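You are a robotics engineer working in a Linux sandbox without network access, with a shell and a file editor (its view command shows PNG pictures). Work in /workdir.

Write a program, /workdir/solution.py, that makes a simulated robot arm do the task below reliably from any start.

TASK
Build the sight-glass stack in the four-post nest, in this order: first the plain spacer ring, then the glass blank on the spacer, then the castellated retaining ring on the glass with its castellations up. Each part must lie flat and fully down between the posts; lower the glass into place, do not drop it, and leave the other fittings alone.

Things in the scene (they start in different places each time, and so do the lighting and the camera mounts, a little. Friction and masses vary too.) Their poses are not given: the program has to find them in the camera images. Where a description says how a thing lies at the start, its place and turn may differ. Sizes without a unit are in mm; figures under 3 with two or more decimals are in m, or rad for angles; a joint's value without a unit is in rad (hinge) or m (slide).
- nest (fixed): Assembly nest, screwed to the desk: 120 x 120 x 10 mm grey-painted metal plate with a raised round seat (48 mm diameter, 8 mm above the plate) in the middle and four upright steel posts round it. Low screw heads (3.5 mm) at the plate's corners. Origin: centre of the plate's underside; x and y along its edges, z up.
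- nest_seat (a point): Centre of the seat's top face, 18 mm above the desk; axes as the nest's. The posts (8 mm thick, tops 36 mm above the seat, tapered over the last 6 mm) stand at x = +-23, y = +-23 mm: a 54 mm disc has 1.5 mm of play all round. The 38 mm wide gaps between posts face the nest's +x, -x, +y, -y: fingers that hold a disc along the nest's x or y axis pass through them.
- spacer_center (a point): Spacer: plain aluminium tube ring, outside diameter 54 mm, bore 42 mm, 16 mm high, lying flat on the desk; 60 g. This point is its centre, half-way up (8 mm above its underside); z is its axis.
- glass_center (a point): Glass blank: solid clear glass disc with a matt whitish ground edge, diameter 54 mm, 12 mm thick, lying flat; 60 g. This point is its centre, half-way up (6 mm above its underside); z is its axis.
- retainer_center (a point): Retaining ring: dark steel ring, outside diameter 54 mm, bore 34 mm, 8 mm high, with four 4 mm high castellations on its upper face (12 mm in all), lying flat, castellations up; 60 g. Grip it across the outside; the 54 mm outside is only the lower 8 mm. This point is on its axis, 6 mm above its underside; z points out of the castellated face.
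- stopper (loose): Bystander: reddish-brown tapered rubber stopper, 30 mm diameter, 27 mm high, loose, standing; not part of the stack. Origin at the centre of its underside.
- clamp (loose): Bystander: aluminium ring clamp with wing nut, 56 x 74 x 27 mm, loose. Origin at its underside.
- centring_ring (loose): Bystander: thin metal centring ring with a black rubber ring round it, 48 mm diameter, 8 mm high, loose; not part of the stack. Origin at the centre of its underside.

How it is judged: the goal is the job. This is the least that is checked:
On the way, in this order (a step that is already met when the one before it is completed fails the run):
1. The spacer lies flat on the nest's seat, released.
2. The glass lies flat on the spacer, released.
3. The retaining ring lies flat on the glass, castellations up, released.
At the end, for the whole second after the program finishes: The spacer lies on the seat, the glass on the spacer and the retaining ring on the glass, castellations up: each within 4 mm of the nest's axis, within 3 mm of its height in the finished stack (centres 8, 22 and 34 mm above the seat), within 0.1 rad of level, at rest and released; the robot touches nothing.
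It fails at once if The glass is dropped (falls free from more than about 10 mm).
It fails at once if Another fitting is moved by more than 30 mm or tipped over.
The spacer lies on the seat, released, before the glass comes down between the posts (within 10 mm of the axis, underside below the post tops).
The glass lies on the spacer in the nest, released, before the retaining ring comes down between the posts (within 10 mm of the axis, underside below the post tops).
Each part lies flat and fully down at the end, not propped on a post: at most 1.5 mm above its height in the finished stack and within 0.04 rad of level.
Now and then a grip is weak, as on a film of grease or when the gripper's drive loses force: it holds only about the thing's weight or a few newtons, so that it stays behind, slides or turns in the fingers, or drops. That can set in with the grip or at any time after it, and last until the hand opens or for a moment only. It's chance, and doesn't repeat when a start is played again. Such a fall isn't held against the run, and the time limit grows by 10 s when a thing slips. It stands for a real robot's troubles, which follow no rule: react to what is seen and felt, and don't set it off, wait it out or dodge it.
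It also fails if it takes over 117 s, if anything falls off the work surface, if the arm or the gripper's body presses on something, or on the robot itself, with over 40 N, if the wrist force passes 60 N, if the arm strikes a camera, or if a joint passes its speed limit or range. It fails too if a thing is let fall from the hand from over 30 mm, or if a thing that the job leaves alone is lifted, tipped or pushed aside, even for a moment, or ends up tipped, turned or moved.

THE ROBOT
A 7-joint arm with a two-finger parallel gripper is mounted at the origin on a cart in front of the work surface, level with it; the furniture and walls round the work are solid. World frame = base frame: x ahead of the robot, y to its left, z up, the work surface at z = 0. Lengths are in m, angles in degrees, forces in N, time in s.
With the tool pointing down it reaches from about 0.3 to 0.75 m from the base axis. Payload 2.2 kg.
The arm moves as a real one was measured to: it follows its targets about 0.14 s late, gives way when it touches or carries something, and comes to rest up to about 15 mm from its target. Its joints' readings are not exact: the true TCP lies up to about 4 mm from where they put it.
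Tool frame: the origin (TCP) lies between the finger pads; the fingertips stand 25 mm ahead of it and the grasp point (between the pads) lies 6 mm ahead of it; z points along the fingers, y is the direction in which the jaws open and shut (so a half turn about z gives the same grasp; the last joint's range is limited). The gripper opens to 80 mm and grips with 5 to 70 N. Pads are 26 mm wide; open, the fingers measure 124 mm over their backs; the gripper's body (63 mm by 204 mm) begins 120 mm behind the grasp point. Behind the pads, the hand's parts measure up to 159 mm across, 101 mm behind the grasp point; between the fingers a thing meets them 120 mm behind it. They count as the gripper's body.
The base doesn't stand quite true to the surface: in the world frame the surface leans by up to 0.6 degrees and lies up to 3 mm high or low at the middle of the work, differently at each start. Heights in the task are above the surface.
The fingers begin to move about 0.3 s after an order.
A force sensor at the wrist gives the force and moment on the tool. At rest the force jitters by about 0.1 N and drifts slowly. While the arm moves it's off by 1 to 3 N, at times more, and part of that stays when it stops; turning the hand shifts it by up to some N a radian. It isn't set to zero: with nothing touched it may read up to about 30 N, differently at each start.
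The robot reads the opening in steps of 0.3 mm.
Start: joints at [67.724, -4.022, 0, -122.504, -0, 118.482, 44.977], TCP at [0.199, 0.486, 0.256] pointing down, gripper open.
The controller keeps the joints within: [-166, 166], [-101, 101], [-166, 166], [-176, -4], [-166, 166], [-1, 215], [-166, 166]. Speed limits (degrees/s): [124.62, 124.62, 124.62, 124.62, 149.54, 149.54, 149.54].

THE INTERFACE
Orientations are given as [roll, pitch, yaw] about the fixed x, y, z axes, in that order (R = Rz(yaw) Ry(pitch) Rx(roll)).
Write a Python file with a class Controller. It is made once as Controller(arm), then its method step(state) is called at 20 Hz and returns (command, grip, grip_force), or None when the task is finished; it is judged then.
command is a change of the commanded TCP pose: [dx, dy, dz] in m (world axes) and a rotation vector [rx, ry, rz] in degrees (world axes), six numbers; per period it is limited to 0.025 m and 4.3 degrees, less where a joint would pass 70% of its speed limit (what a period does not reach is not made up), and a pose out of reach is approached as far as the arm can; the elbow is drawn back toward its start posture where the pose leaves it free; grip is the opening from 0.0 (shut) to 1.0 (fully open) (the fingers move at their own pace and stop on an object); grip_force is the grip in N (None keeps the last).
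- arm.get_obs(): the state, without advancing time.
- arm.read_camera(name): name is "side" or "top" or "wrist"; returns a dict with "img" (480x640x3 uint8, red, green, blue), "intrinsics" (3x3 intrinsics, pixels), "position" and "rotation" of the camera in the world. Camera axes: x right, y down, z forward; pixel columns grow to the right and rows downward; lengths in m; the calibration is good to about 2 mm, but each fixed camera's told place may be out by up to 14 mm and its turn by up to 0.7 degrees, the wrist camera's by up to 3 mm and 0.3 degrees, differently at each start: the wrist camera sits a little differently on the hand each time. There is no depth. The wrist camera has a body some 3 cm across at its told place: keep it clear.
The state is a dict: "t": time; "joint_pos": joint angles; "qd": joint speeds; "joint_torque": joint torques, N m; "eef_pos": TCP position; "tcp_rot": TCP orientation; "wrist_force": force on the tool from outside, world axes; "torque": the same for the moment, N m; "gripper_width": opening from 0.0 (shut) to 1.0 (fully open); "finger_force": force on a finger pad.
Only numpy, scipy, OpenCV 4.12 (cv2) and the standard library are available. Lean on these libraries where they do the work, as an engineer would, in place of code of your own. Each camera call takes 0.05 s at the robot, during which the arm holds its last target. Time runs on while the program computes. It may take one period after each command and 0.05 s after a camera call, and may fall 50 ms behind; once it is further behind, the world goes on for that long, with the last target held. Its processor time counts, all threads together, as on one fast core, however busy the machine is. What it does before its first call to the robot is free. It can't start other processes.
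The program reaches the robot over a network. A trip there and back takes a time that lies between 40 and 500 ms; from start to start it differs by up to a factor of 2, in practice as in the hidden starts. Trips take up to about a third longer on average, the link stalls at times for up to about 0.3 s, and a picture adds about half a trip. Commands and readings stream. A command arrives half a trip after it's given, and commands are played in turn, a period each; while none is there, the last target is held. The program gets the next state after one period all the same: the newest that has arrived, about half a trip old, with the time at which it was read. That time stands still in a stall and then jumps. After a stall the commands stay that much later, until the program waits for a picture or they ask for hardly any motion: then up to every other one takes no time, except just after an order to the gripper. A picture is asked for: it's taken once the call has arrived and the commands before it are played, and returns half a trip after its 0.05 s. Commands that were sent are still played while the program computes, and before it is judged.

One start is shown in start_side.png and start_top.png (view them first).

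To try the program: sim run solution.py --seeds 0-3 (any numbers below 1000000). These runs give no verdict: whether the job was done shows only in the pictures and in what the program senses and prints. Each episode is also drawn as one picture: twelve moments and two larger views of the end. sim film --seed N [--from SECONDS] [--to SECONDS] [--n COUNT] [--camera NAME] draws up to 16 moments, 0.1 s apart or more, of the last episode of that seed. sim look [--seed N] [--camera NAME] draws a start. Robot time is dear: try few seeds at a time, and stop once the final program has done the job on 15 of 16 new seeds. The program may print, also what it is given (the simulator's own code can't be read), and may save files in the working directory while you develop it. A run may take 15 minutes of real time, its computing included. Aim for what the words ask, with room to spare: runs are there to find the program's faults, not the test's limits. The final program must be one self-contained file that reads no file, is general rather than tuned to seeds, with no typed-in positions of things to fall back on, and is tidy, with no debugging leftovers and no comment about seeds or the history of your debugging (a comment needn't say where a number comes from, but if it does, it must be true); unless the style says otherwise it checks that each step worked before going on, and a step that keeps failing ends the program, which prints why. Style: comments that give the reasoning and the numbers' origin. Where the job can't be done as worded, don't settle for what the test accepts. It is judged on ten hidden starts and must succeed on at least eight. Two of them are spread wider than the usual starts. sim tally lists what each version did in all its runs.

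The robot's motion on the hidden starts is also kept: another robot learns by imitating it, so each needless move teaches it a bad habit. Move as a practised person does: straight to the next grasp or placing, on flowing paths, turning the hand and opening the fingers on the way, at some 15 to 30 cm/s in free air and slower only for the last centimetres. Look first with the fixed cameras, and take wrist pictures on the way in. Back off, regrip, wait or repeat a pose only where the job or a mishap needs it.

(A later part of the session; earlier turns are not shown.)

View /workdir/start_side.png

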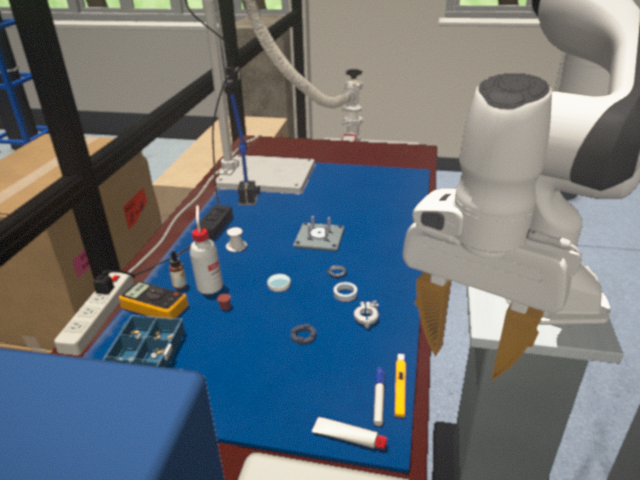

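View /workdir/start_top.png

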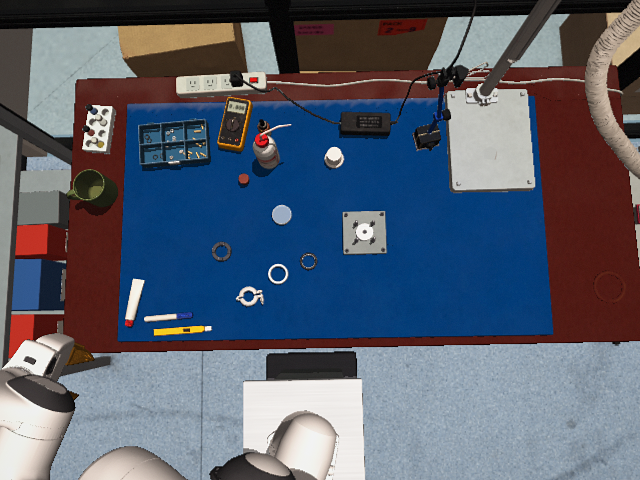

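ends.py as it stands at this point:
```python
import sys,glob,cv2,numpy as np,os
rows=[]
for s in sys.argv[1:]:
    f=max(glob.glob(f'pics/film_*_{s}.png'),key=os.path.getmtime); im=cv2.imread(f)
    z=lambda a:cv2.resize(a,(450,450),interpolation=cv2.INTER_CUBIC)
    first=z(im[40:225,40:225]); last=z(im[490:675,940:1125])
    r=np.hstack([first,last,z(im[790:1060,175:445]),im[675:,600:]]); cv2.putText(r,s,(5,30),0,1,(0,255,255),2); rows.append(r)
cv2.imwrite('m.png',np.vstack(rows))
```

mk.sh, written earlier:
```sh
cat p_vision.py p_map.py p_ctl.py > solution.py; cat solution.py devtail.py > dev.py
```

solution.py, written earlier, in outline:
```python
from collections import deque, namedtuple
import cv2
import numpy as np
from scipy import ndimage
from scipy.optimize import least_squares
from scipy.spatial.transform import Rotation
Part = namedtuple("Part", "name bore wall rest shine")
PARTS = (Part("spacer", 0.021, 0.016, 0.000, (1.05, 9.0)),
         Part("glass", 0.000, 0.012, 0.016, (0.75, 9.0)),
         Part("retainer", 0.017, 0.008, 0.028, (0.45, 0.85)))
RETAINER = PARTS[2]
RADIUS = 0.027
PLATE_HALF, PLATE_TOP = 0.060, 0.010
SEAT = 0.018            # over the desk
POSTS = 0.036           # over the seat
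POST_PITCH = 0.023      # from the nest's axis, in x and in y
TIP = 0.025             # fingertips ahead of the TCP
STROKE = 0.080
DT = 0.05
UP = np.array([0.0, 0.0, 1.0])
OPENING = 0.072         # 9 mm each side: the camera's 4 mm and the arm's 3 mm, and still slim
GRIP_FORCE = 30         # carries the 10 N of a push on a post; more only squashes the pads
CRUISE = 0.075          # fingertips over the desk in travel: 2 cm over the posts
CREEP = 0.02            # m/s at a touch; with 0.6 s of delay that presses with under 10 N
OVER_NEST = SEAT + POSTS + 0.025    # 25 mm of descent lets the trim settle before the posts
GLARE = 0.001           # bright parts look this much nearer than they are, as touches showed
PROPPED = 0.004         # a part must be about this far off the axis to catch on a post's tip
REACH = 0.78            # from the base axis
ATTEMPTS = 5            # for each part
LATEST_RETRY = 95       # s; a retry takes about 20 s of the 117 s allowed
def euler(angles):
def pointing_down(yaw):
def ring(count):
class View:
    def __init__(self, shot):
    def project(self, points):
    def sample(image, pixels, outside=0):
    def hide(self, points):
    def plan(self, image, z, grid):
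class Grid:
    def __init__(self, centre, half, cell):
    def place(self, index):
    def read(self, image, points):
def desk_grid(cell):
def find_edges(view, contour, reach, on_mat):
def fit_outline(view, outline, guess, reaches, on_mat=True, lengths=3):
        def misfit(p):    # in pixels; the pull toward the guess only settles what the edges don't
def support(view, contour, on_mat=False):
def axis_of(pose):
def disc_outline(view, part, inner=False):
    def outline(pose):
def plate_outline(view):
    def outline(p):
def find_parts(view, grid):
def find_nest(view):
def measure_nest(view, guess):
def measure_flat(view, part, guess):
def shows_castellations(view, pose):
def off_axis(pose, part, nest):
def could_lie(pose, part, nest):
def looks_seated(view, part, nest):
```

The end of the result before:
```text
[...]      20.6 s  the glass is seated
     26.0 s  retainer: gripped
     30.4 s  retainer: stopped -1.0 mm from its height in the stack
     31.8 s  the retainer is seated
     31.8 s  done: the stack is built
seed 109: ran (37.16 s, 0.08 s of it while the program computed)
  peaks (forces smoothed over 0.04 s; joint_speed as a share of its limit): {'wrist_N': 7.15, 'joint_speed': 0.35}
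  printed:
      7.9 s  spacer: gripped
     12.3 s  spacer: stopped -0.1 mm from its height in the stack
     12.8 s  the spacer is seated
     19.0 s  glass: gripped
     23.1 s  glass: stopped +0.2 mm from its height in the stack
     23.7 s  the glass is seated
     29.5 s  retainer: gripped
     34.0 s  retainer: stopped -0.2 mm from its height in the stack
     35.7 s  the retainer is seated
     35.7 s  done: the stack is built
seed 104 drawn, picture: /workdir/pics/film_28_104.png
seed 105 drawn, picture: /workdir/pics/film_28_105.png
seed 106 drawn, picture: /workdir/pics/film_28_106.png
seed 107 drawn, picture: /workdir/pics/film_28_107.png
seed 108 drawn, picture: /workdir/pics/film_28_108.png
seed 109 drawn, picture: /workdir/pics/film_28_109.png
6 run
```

```bash
cd /workdir && python3 ends.py 104 105 106; cp m.png m1.png; python3 ends.py 107 108 109; sim film --seed 104 --from 18 --to 29.2 --n 12 --camera wrist
```

View /workdir/m1.png

View /workdir/m.png

```text
picture: /workdir/pics/part_0_104.png
```

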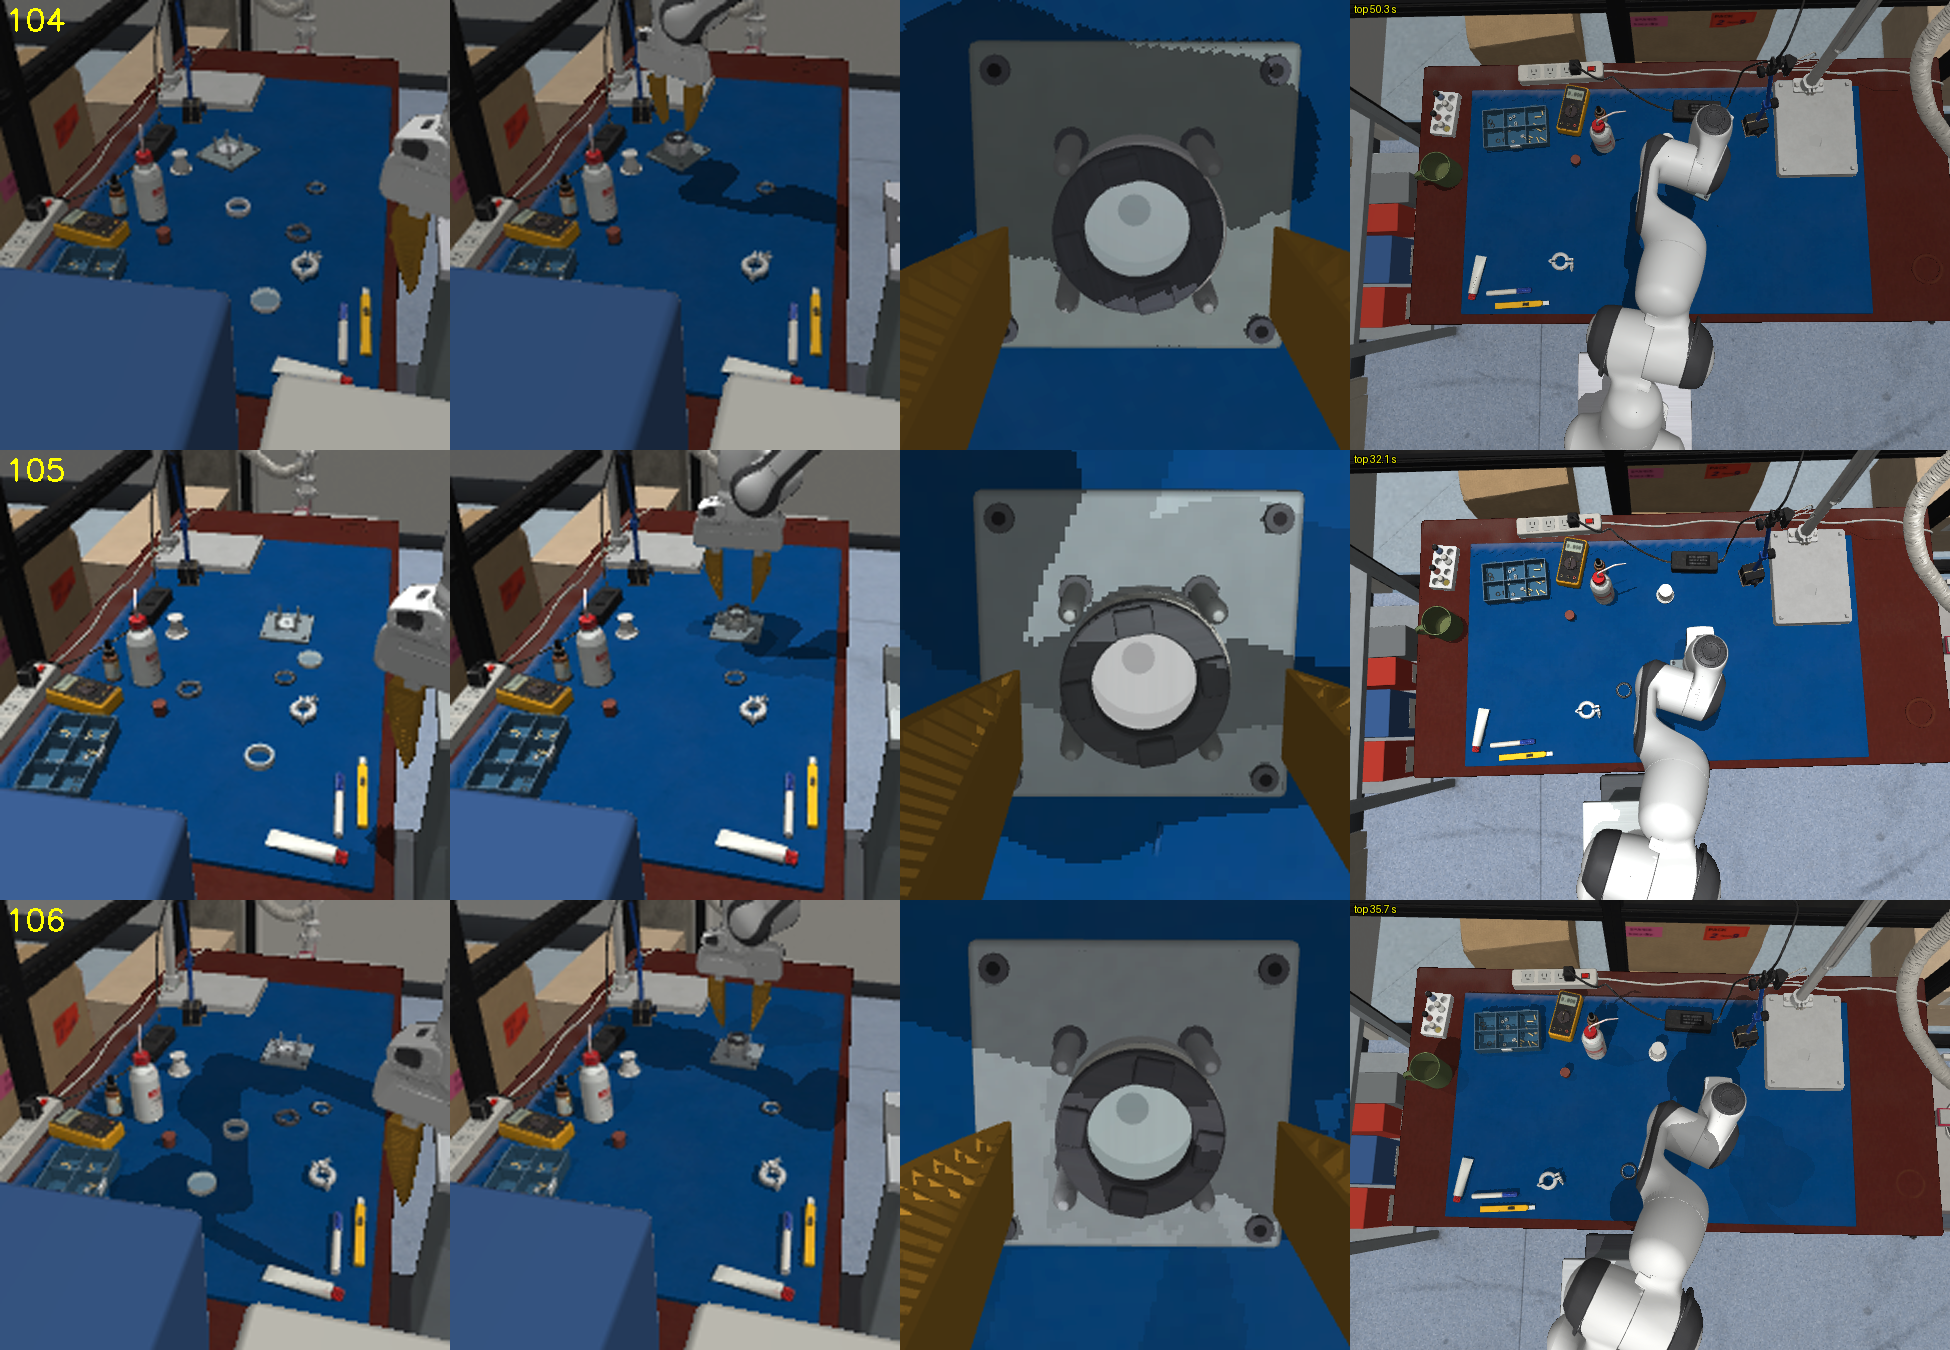

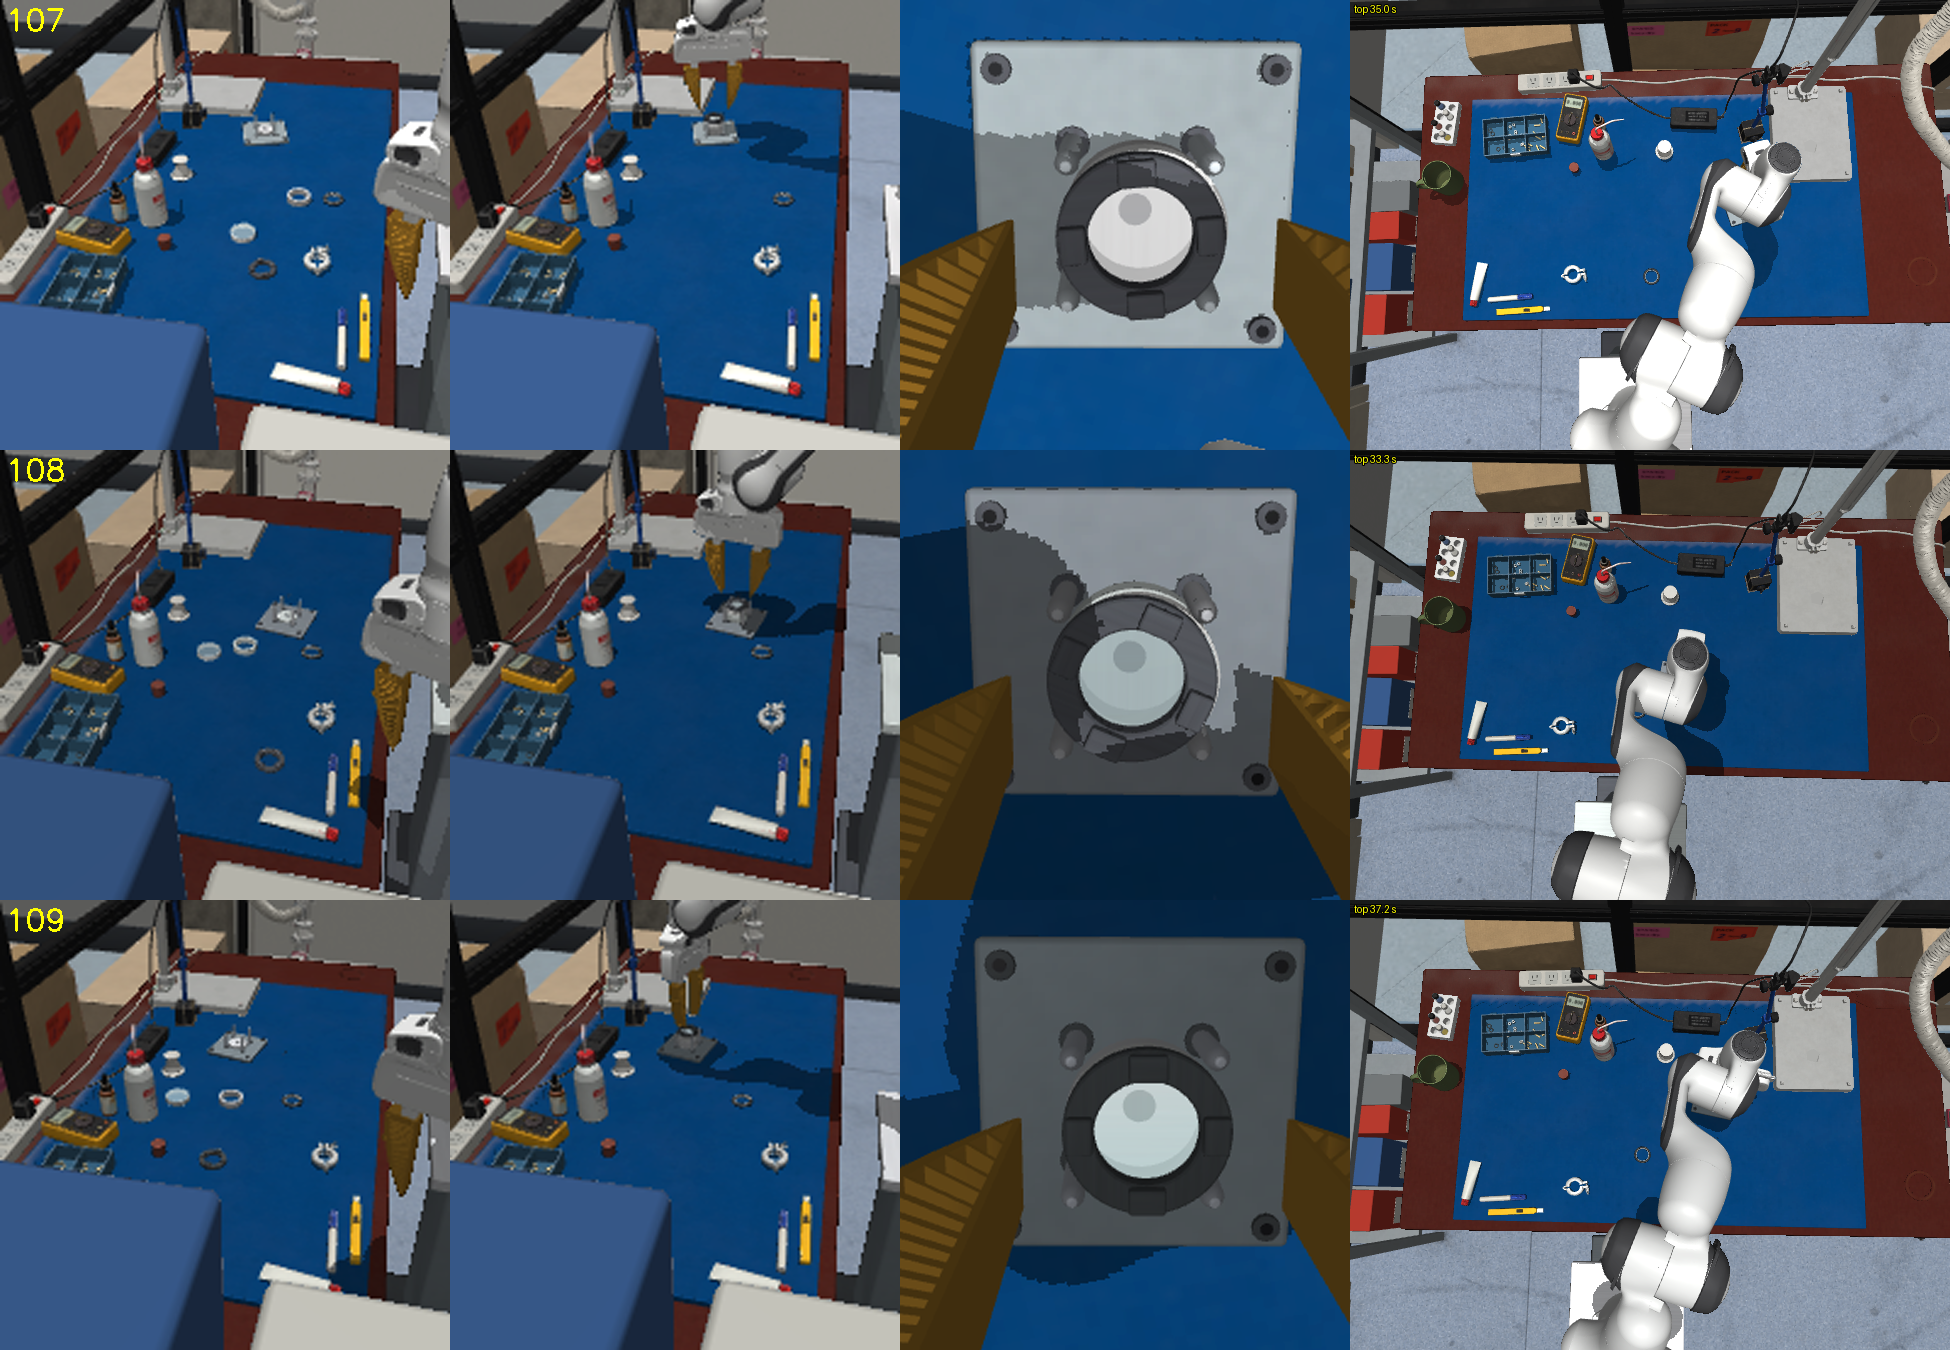

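View /workdir/pics/part_0_104.png

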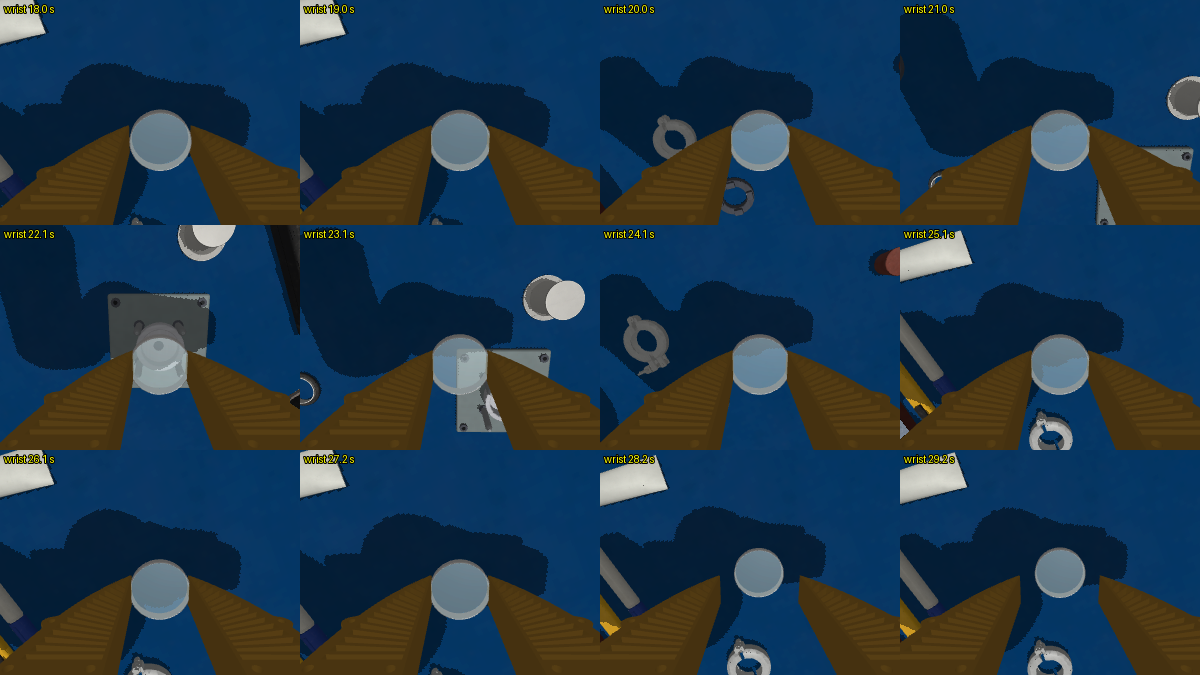

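```bash
cd /workdir && cat devtail.py; cat >> devtail.py <<'E'


_B3=Controller
class Controller(_B3):
    def check_hold(s,view,part):
        import pickle
        pickle.dump((view,tuple(part),s.held,s.mount,s.mount_turn,s.state),open('d/h_%d_%s_%d.pkl'%(s.rough_nest[0]*1e5,part.name,s.state['t']),'wb')) if False else None
        pickle.dump((view.__dict__,PARTS.index(part),s.held,s.mount,s.mount_turn,s.state),open('d/h_%d_%s_%d.pkl'%(s.rough_nest[0]*1e5,part.name,s.state['t']),'wb'))
        return super().check_hold(view,part)
E
sh mk.sh; sim run dev.py --seeds 104; sim run dev.py --seeds 106; ls d/h_*
```

```text


import pickle as _pk, os as _os, traceback as _tb
class _Arm:
    def __init__(s,arm,c): s.a=arm; s.c=c
    def get_obs(s): return s.a.get_obs()
    def read_camera(s,n):
        d=s.a.read_camera(n); s.c._pics.append({**d,'cam':n,'st':s.a.get_obs(),'i':len(s.c._log)}); return d
_Base=Controller
class Controller(_Base):
    def __init__(s,arm):
        s._log=[];s._pics=[];super().__init__(_Arm(arm,s))
    def step(s,st):
        try: r=super().step(st)
        except Exception: print(_tb.format_exc()); r=None
        if r is None:
            f='/workdir/d/r_%d_%d.pkl'%(s._pics[0]['position'][0]*1e5,__import__('time').time()%1e6)
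            _pk.dump((s._log,s._pics),open(f,'wb')); print('saved',f)
        else: s._log.append((st,s.servo.pose.copy(),s.servo.trim.copy(),r))
        return r
seed 104: ran (38.92 s, 0.08 s of it while the program computed)
  peaks (forces smoothed over 0.04 s; joint_speed as a share of its limit): {'wrist_N': 9.75, 'joint_speed': 0.39}
  printed:
      7.5 s  spacer: gripped
     11.8 s  spacer: stopped +0.1 mm from its height in the stack
     12.3 s  the spacer is seated
     18.6 s  glass: the grip feels weak; gripping again
     20.8 s  glass: gripped
     25.7 s  glass: stopped -0.2 mm from its height in the stack
     26.3 s  the glass is seated
     31.7 s  retainer: gripped
     35.8 s  retainer: stopped -0.3 mm from its height in the stack
     37.5 s  the retainer is seated
     37.5 s  done: the stack is built
    saved /workdir/d/r_33494_222558.pkl
seed 104 drawn, picture: /workdir/pics/film_29_104.png
1 run
seed 106: ran (82.56 s, 1.04 s of it while the program computed)
  peaks (forces smoothed over 0.04 s; joint_speed as a share of its limit): {'wrist_N': 6.17, 'joint_speed': 0.32}
  printed:
      6.9 s  spacer: gripped
     11.2 s  spacer: stopped +1.7 mm from its height in the stack
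     11.7 s  the spacer is seated
     17.5 s  glass: gripped
     20.6 s  glass: it has turned in the fingers
     30.0 s  glass: gripped
     33.0 s  glass: it has turned in the fingers
     42.7 s  glass: gripped
     45.7 s  glass: it has turned in the fingers
     55.1 s  glass: gripped
     60.0 s  glass: stopped -2.7 mm from its height in the stack
     61.6 s  the glass is seated
     66.3 s  retainer: gripped
     68.4 s  retainer: it has turned in the fingers
     75.2 s  retainer: gripped
     78.9 s  retainer: stopped -2.3 mm from its height in the stack
     81.2 s  the retainer is seated
     81.2 s  done: the stack is built
    saved /workdir/d/r_31148_222897.pkl
seed 106 drawn, picture: /workdir/pics/film_30_106.png
1 run
d/h_51204_glass_20.pkl
d/h_51204_glass_33.pkl
d/h_51204_glass_45.pkl
d/h_51204_glass_58.pkl
d/h_51204_retainer_68.pkl
d/h_51204_retainer_77.pkl
d/h_51204_spacer_9.pkl
d/h_64792_glass_24.pkl
d/h_64792_retainer_34.pkl
d/h_64792_spacer_9.pkl
```

```bash
cd /workdir && cat > t13.py <<'E'
import pickle,numpy as np,cv2,glob,sys
from solution import *
np.set_printoptions(precision=1,suppress=True,linewidth=200)
ims=[]
for f in sorted(glob.glob('d/h_*')):
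    vd,pi,held,mount,mt,st=pickle.load(open(f,'rb')); v=View.__new__(View); v.__dict__.update(vd); part=PARTS[pi]
    turn=Rotation.from_matrix(v.R)*mt.inv(); tips=v.origin-turn.apply(mount)
    shape=disc_outline(v,part,inner=True); c=shape(tips+turn.apply(held))
    print(f,held*1e3,mount*1e3,round(support(v,c),2),st['gripper_width']*80,st['finger_force'])
    im=cv2.resize(np.uint8(v.rgb[:,:,::-1]),None,fx=3,fy=3,interpolation=cv2.INTER_CUBIC)
    for p in v.project(c[0]): cv2.circle(im,tuple((p*3+1).astype(int)),1,(0,0,255),-1)
    m=(v.project(tips+turn.apply(held))*3).astype(int); ims.append(cv2.putText(im[m[1]-245:m[1]+245,m[0]-245:m[0]+245].copy(),f[4:],(5,20),0,.7,(0,255,255),2))
while len(ims)%4: ims.append(ims[0]*0)
cv2.imwrite('m.png',np.vstack([np.hstack(ims[i:i+4]) for i in range(0,len(ims),4)]))
E
python3 t13.py
```

View /workdir/m.png

```text
d/h_51204_glass_20.pkl [-0.7 -0.1  0.9] [  66.    -9.7 -185.5] 0.6 48.64 30.00010371208191
d/h_51204_glass_33.pkl [-1.2 -0.   0.9] [  66.    -9.7 -185.5] 0.57 48.64 30.000054091215134
d/h_51204_glass_45.pkl [-1.3 -0.1  0.9] [  66.    -9.7 -185.5] 0.59 48.64 29.999875724315643
d/h_51204_glass_58.pkl [-0.9 -0.1  0.9] [  66.    -9.7 -185.5] 0.6 48.64 29.99995842576027
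d/h_51204_retainer_68.pkl [-1.4  0.   0.9] [  66.    -9.7 -185.5] 0.55 47.58260869565218 29.999875385547057
d/h_51204_retainer_77.pkl [-1.8 -0.   0.9] [  66.    -9.7 -185.5] 0.53 47.05391304347826 29.999928716708837
d/h_51204_spacer_9.pkl [-0.6 -0.1  0.9] [  66.    -9.7 -185.5] 0.78 50.22608695652174 30.00002963002771
d/h_64792_glass_24.pkl [-2.1 -0.9  0.1] [  66.    -9.7 -185.5] 0.69 48.64 29.999791234731674
d/h_64792_retainer_34.pkl [-0.2 -0.9  0.1] [  66.    -9.7 -185.5] 0.75 47.58260869565218 29.999916996457614
d/h_64792_spacer_9.pkl [-1.8 -1.   0.1] [  66.    -9.7 -185.5] 0.87 50.22608695652174 29.999986508628353
```

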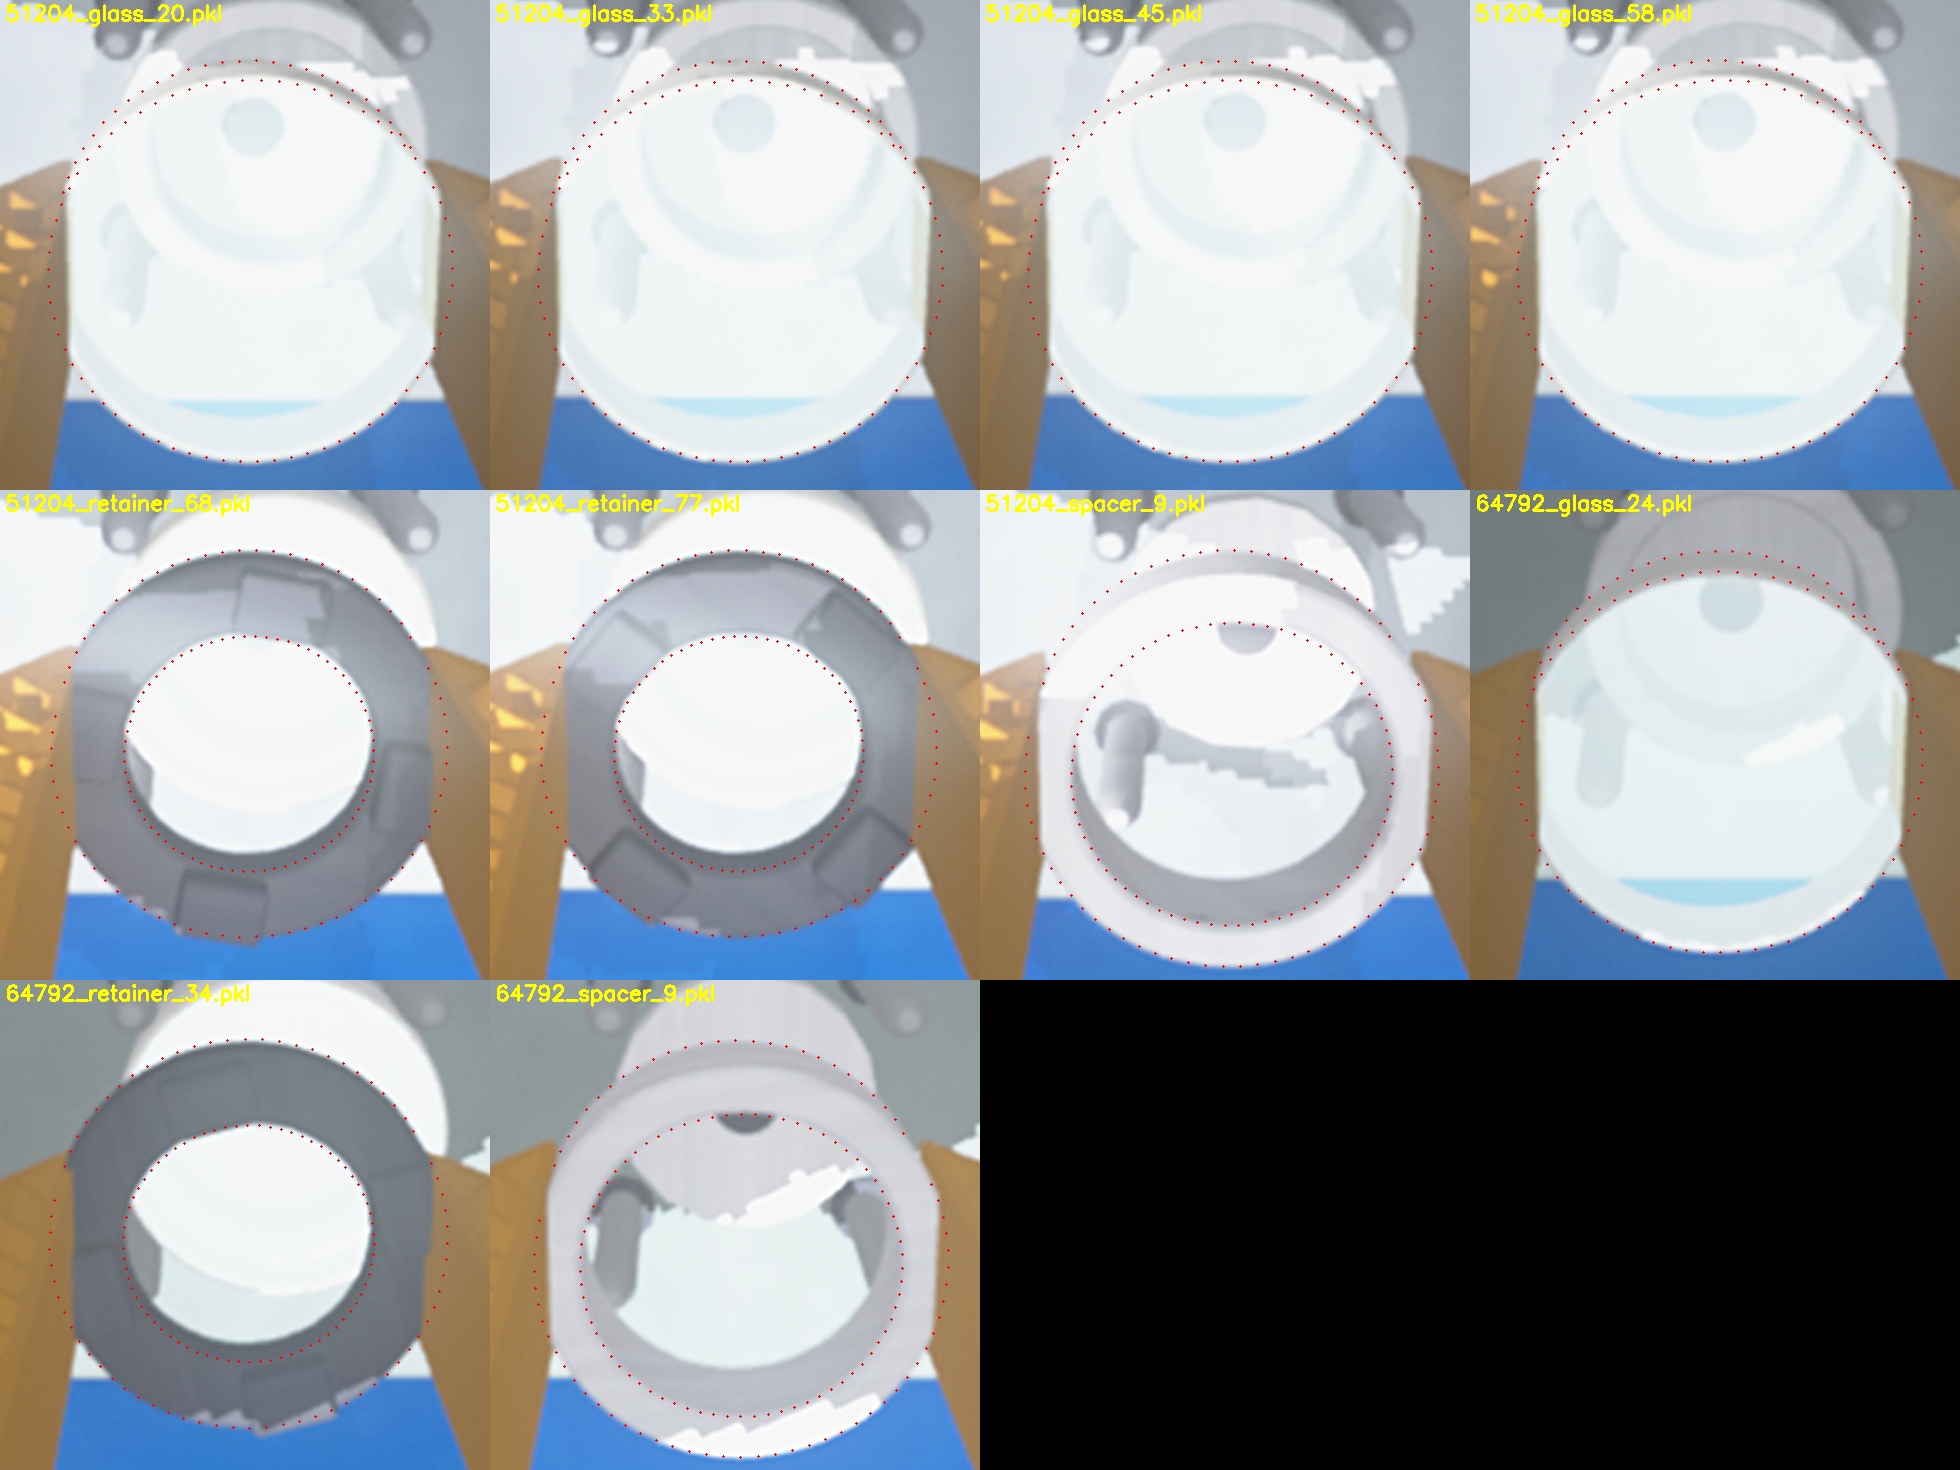

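```bash
cd /workdir && cat > t14.py <<'E'
import pickle,numpy as np,cv2,glob,sys,os
from solution import *
np.set_printoptions(precision=2,suppress=True,linewidth=200)
def cases():
  for f in sorted(glob.glob('d/r_*'),key=os.path.getmtime):
    log,pics=pickle.load(open(f,'rb'))
    w=[p for p in pics if p['cam']=='wrist']; v0=View(w[0]); st=w[0]['st']
    t=euler(st['tcp_rot']).inv(); mount=t.apply(v0.origin-fingertips(st)); mt=t*Rotation.from_matrix(v0.R)
    rough=find_nest(View([p for p in pics if p['cam']=='top'][0]))
    def hand(v):
        turn=Rotation.from_matrix(v.R)*mt.inv(); return v.origin-turn.apply(mount),turn
    cen=None
    for a,b in zip(w[1:],w[2:]):
        va,vb=View(a),View(b); ta,ra=hand(va); tb,rb=hand(vb)
        if not(ta[2]<.012 and .06<tb[2]<.1 and .038<b['st']['gripper_width']*.08<.058): continue
        best=[]
        for part in PARTS:
            pose=measure_flat(va,part,ta)
            if pose is not None: best.append((support(va,disc_outline(va,part,True)(pose))+support(va,disc_outline(va,part)(pose),True),part,pose))
        if not best: continue
        _,part,pose=max(best,key=lambda x:x[0]); held=ra.inv().apply(pose-ta)
        if cen is None: cen=held*[0,1,1]+GLARE*UP
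        s=held-mount; held=mount+s*(cen[2]-mount[2])/s[2]
        yield f,b['st']['t'],vb,part,held,tb,rb,rough
if __name__=='__main__':
  for f,t,v,part,held,tips,turn,rough in cases():
    shape=disc_outline(v,part,True)
    def outline(p):
        axis=turn.apply([np.sin(p[2]),0,-np.cos(p[2])]); m=tips+turn.apply([p[0],held[1],p[1]-part.wall/2])
        return shape(np.r_[m-axis*part.wall/2,axis[:2]/axis[2]])
    def arcs(p):
        c=outline(p); far=(np.arange(144)<72)&(c[1]@turn.apply([-1,0,0])>.7); return support(v,[a[far] for a in c])
    p=np.r_[held[0],held[2],0]
    print(f[4:16],'%5.1f %-8s all %.2f arc %.2f'%(t,part.name,support(v,outline(p)),arcs(p)),np.array([arcs(p+d) for d in ([.002,0,0],[-.002,0,0],[0,.003,0],[0,-.003,0],[0,0,.2],[0,0,-.2],[0,0,.5],[0,0,-.5])]))
E
python3 t14.py
```

```bash
cd /workdir && cat > t15.py <<'E'
from t14 import *
import t14
ims=[]
for f,t,v,part,held,tips,turn,rough in cases():
    if '31148' not in f: continue
    v.hide(disc_outline(v,part,True)(tips+turn.apply(held))[0])
    n=measure_nest(v,rough); o=plate_outline(v)(n)
    at,nm,gap,ins=find_edges(v,o,3,True)
    print(t,n*[1e3,1e3,1e3,1],support(v,o,True))
    im=np.uint8(v.rgb[:,:,::-1]).copy(); im[v.hidden>0]//=2
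    im=cv2.resize(im,None,fx=3,fy=3,interpolation=cv2.INTER_CUBIC)
    for p,g,nn in zip(at,gap,nm):
        cv2.circle(im,tuple((p*3+1).astype(int)),1,(0,0,255),-1)
        if np.isfinite(g): cv2.circle(im,tuple(((p+g*nn)*3+1).astype(int)),2,(0,255,0),-1)
    ims.append(im[350:1250,550:1450])
cv2.imwrite('m.png',np.vstack([np.hstack([ims[0],ims[1]]),np.hstack([ims[4],ims[6]])]))
E
python3 t15.py
```

View /workdir/m.png

```text
34474_218576  11.0 spacer   all 0.91 arc 1.00 [0.   0.   0.   0.   0.53 0.   0.53 0.53]
34474_218576  22.9 glass    all 0.51 arc 1.00 [0.   0.   0.   0.   0.   0.   0.4  0.87]
34474_218576  34.7 retainer all 0.64 arc 0.95 [0.   0.   0.   0.   0.12 0.   0.07 0.  ]
36251_218742   8.7 spacer   all 0.94 arc 1.00 [0.   0.   0.   0.   0.39 0.   0.67 0.53]
36251_218742  19.5 glass    all 0.87 arc 1.00 [0.   0.   0.   0.   0.06 0.   0.87 0.67]
36251_218742  30.5 retainer all 0.76 arc 0.67 [0.   0.06 0.   0.22 0.33 0.06 0.29 0.07]
33213_218756   9.6 glass    all 0.84 arc 1.00 [0.   0.   0.   0.   0.06 0.   0.53 0.27]
33213_218756  20.2 glass    all 0.03 arc 0.00 [0.26 0.11 1.   0.11 0.   0.29 0.   0.  ]
33213_218756  31.1 retainer all 0.32 arc 0.11 [0.67 0.06 0.78 0.   0.   0.11 0.   0.  ]
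34488_218770  10.4 spacer   all 0.85 arc 1.00 [0.   0.   0.   0.   0.39 0.   0.67 0.53]
34488_218770  22.5 glass    all 0.60 arc 0.94 [0.   0.   0.   0.   0.06 0.   0.53 0.8 ]
34488_218770  34.0 retainer all 0.76 arc 0.67 [0.   0.   0.   0.11 0.28 0.   0.33 0.13]
34190_218790   9.6 spacer   all 0.89 arc 1.00 [0.06 0.   0.06 0.   0.83 0.06 0.27 0.6 ]
34190_218790  21.2 glass    all 0.93 arc 1.00 [0.17 0.   0.   0.   0.28 0.11 0.8  0.73]
34190_218790  32.3 retainer all 0.64 arc 0.72 [0.   0.11 0.   0.17 0.39 0.06 0.4  0.07]
33266_218909   9.8 glass    all 0.91 arc 1.00 [0.   0.   0.   0.   0.11 0.   0.53 0.33]
33266_218909  20.2 glass    all 0.11 arc 0.00 [0.11 0.11 0.22 0.11 0.   0.11 0.   0.4 ]
33266_218909  29.6 retainer all 0.39 arc 0.11 [0.5  0.11 0.33 0.11 0.22 0.89 0.13 0.  ]
32809_218921  10.0 spacer   all 0.96 arc 1.00 [0.   0.   0.   0.   0.5  0.   0.57 0.57]
32809_218921  19.7 glass    all 0.80 arc 1.00 [0.   0.   0.   0.   0.06 0.   0.43 0.86]
32809_218921  31.2 retainer all 0.69 arc 0.50 [0.   0.06 0.   0.28 0.44 0.   0.33 0.2 ]
32299_219504  18.5 glass    all 0.88 arc 1.00 [0.   0.   0.   0.   0.06 0.   0.36 0.36]
36359_219854  28.7 spacer   all 0.82 arc 1.00 [0.   0.   0.   0.   0.5  0.   0.53 0.6 ]
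36359_219854  54.8 retainer all 0.33 arc 0.06 [0.   0.   0.   0.06 0.39 0.06 0.27 0.13]
32561_219921  28.3 glass    all 0.84 arc 1.00 [0.   0.   0.   0.   0.06 0.   0.47 0.33]
33291_220508   9.4 spacer   all 0.19 arc 0.00 [0.11 0.05 0.05 0.   0.   0.   0.   0.07]
32561_220574   9.5 glass    all 0.15 arc 0.11 [0.06 0.11 0.06 0.11 0.06 0.17 0.07 0.07]
32561_220574  30.2 glass    all 0.68 arc 0.83 [0.   0.06 0.   0.06 0.11 0.   0.87 0.27]
32561_220574  65.3 glass    all 0.09 arc 0.00 [0.17 0.06 0.44 0.11 0.06 0.22 0.   0.47]
32561_220574  81.3 retainer all 0.38 arc 0.33 [0.06 0.11 0.61 0.11 0.11 0.06 0.13 0.27]
34156_221248  10.0 glass    all 0.84 arc 1.00 [0.   0.   0.   0.   0.   0.   1.   0.27]
34156_221248  21.1 glass    all 0.16 arc 0.00 [0.26 0.11 0.74 0.21 0.06 0.18 0.   0.4 ]
34156_221248  33.0 retainer all 0.30 arc 0.26 [0.58 0.05 0.68 0.05 0.06 0.35 0.07 0.33]
33291_221501   9.5 spacer   all 0.18 arc 0.00 [0.11 0.05 0.   0.11 0.   0.   0.   0.07]
33291_221836   9.5 spacer   all 0.18 arc 0.00 [0.11 0.05 0.   0.11 0.   0.   0.   0.07]
33291_221836  40.9 glass    all 0.69 arc 1.00 [0.22 0.   0.   0.   0.22 0.11 1.   0.47]
33291_221836  57.9 retainer all 0.80 arc 0.67 [0.   0.   0.   0.11 0.28 0.17 0.2  0.27]
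33494_222558   9.8 spacer   all 0.86 arc 1.00 [0.06 0.   0.   0.   0.56 0.   0.53 0.47]
33494_222558  24.1 glass    all 0.63 arc 1.00 [0.06 0.   0.   0.   0.   0.06 0.47 0.67]
33494_222558  34.3 retainer all 0.75 arc 0.72 [0.28 0.   0.44 0.11 0.17 0.22 0.13 0.33]
31148_222897   9.2 spacer   all 0.78 arc 1.00 [0.   0.   0.   0.   0.56 0.   0.4  0.47]
31148_222897  20.6 glass    all 0.60 arc 1.00 [0.06 0.   0.   0.   0.17 0.17 1.   0.64]
31148_222897  33.0 glass    all 0.57 arc 1.00 [0.   0.   0.   0.   0.22 0.06 1.   0.64]
31148_222897  45.7 glass    all 0.57 arc 1.00 [0.06 0.   0.   0.   0.28 0.22 1.   0.71]
31148_222897  58.0 glass    all 0.61 arc 1.00 [0.   0.   0.   0.   0.17 0.06 1.   0.71]
31148_222897  68.4 retainer all 0.55 arc 0.72 [0.06 0.   0.   0.22 0.28 0.   0.36 0.36]
31148_222897  77.3 retainer all 0.55 arc 0.78 [0.17 0.06 0.11 0.17 0.33 0.22 0.14 0.14]
```

```text
9.2333 [ 517.03 -236.95    1.89   -0.04] 0.9855072463768116
20.5833 [ 517.08 -236.94    1.71   -0.04] 0.9594594594594594
33.0083 [ 517.3  -236.88    0.69   -0.04] 0.9594594594594594
45.7333 [ 517.05 -236.96    1.84   -0.04] 0.9459459459459459
58.0083 [ 517.06 -236.96    1.84   -0.04] 0.9466666666666667
68.425 [ 517.01 -237.      1.85   -0.04] 0.9577464788732394
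77.3167 [ 517.   -236.89    1.59   -0.04] 0.9857142857142858
```

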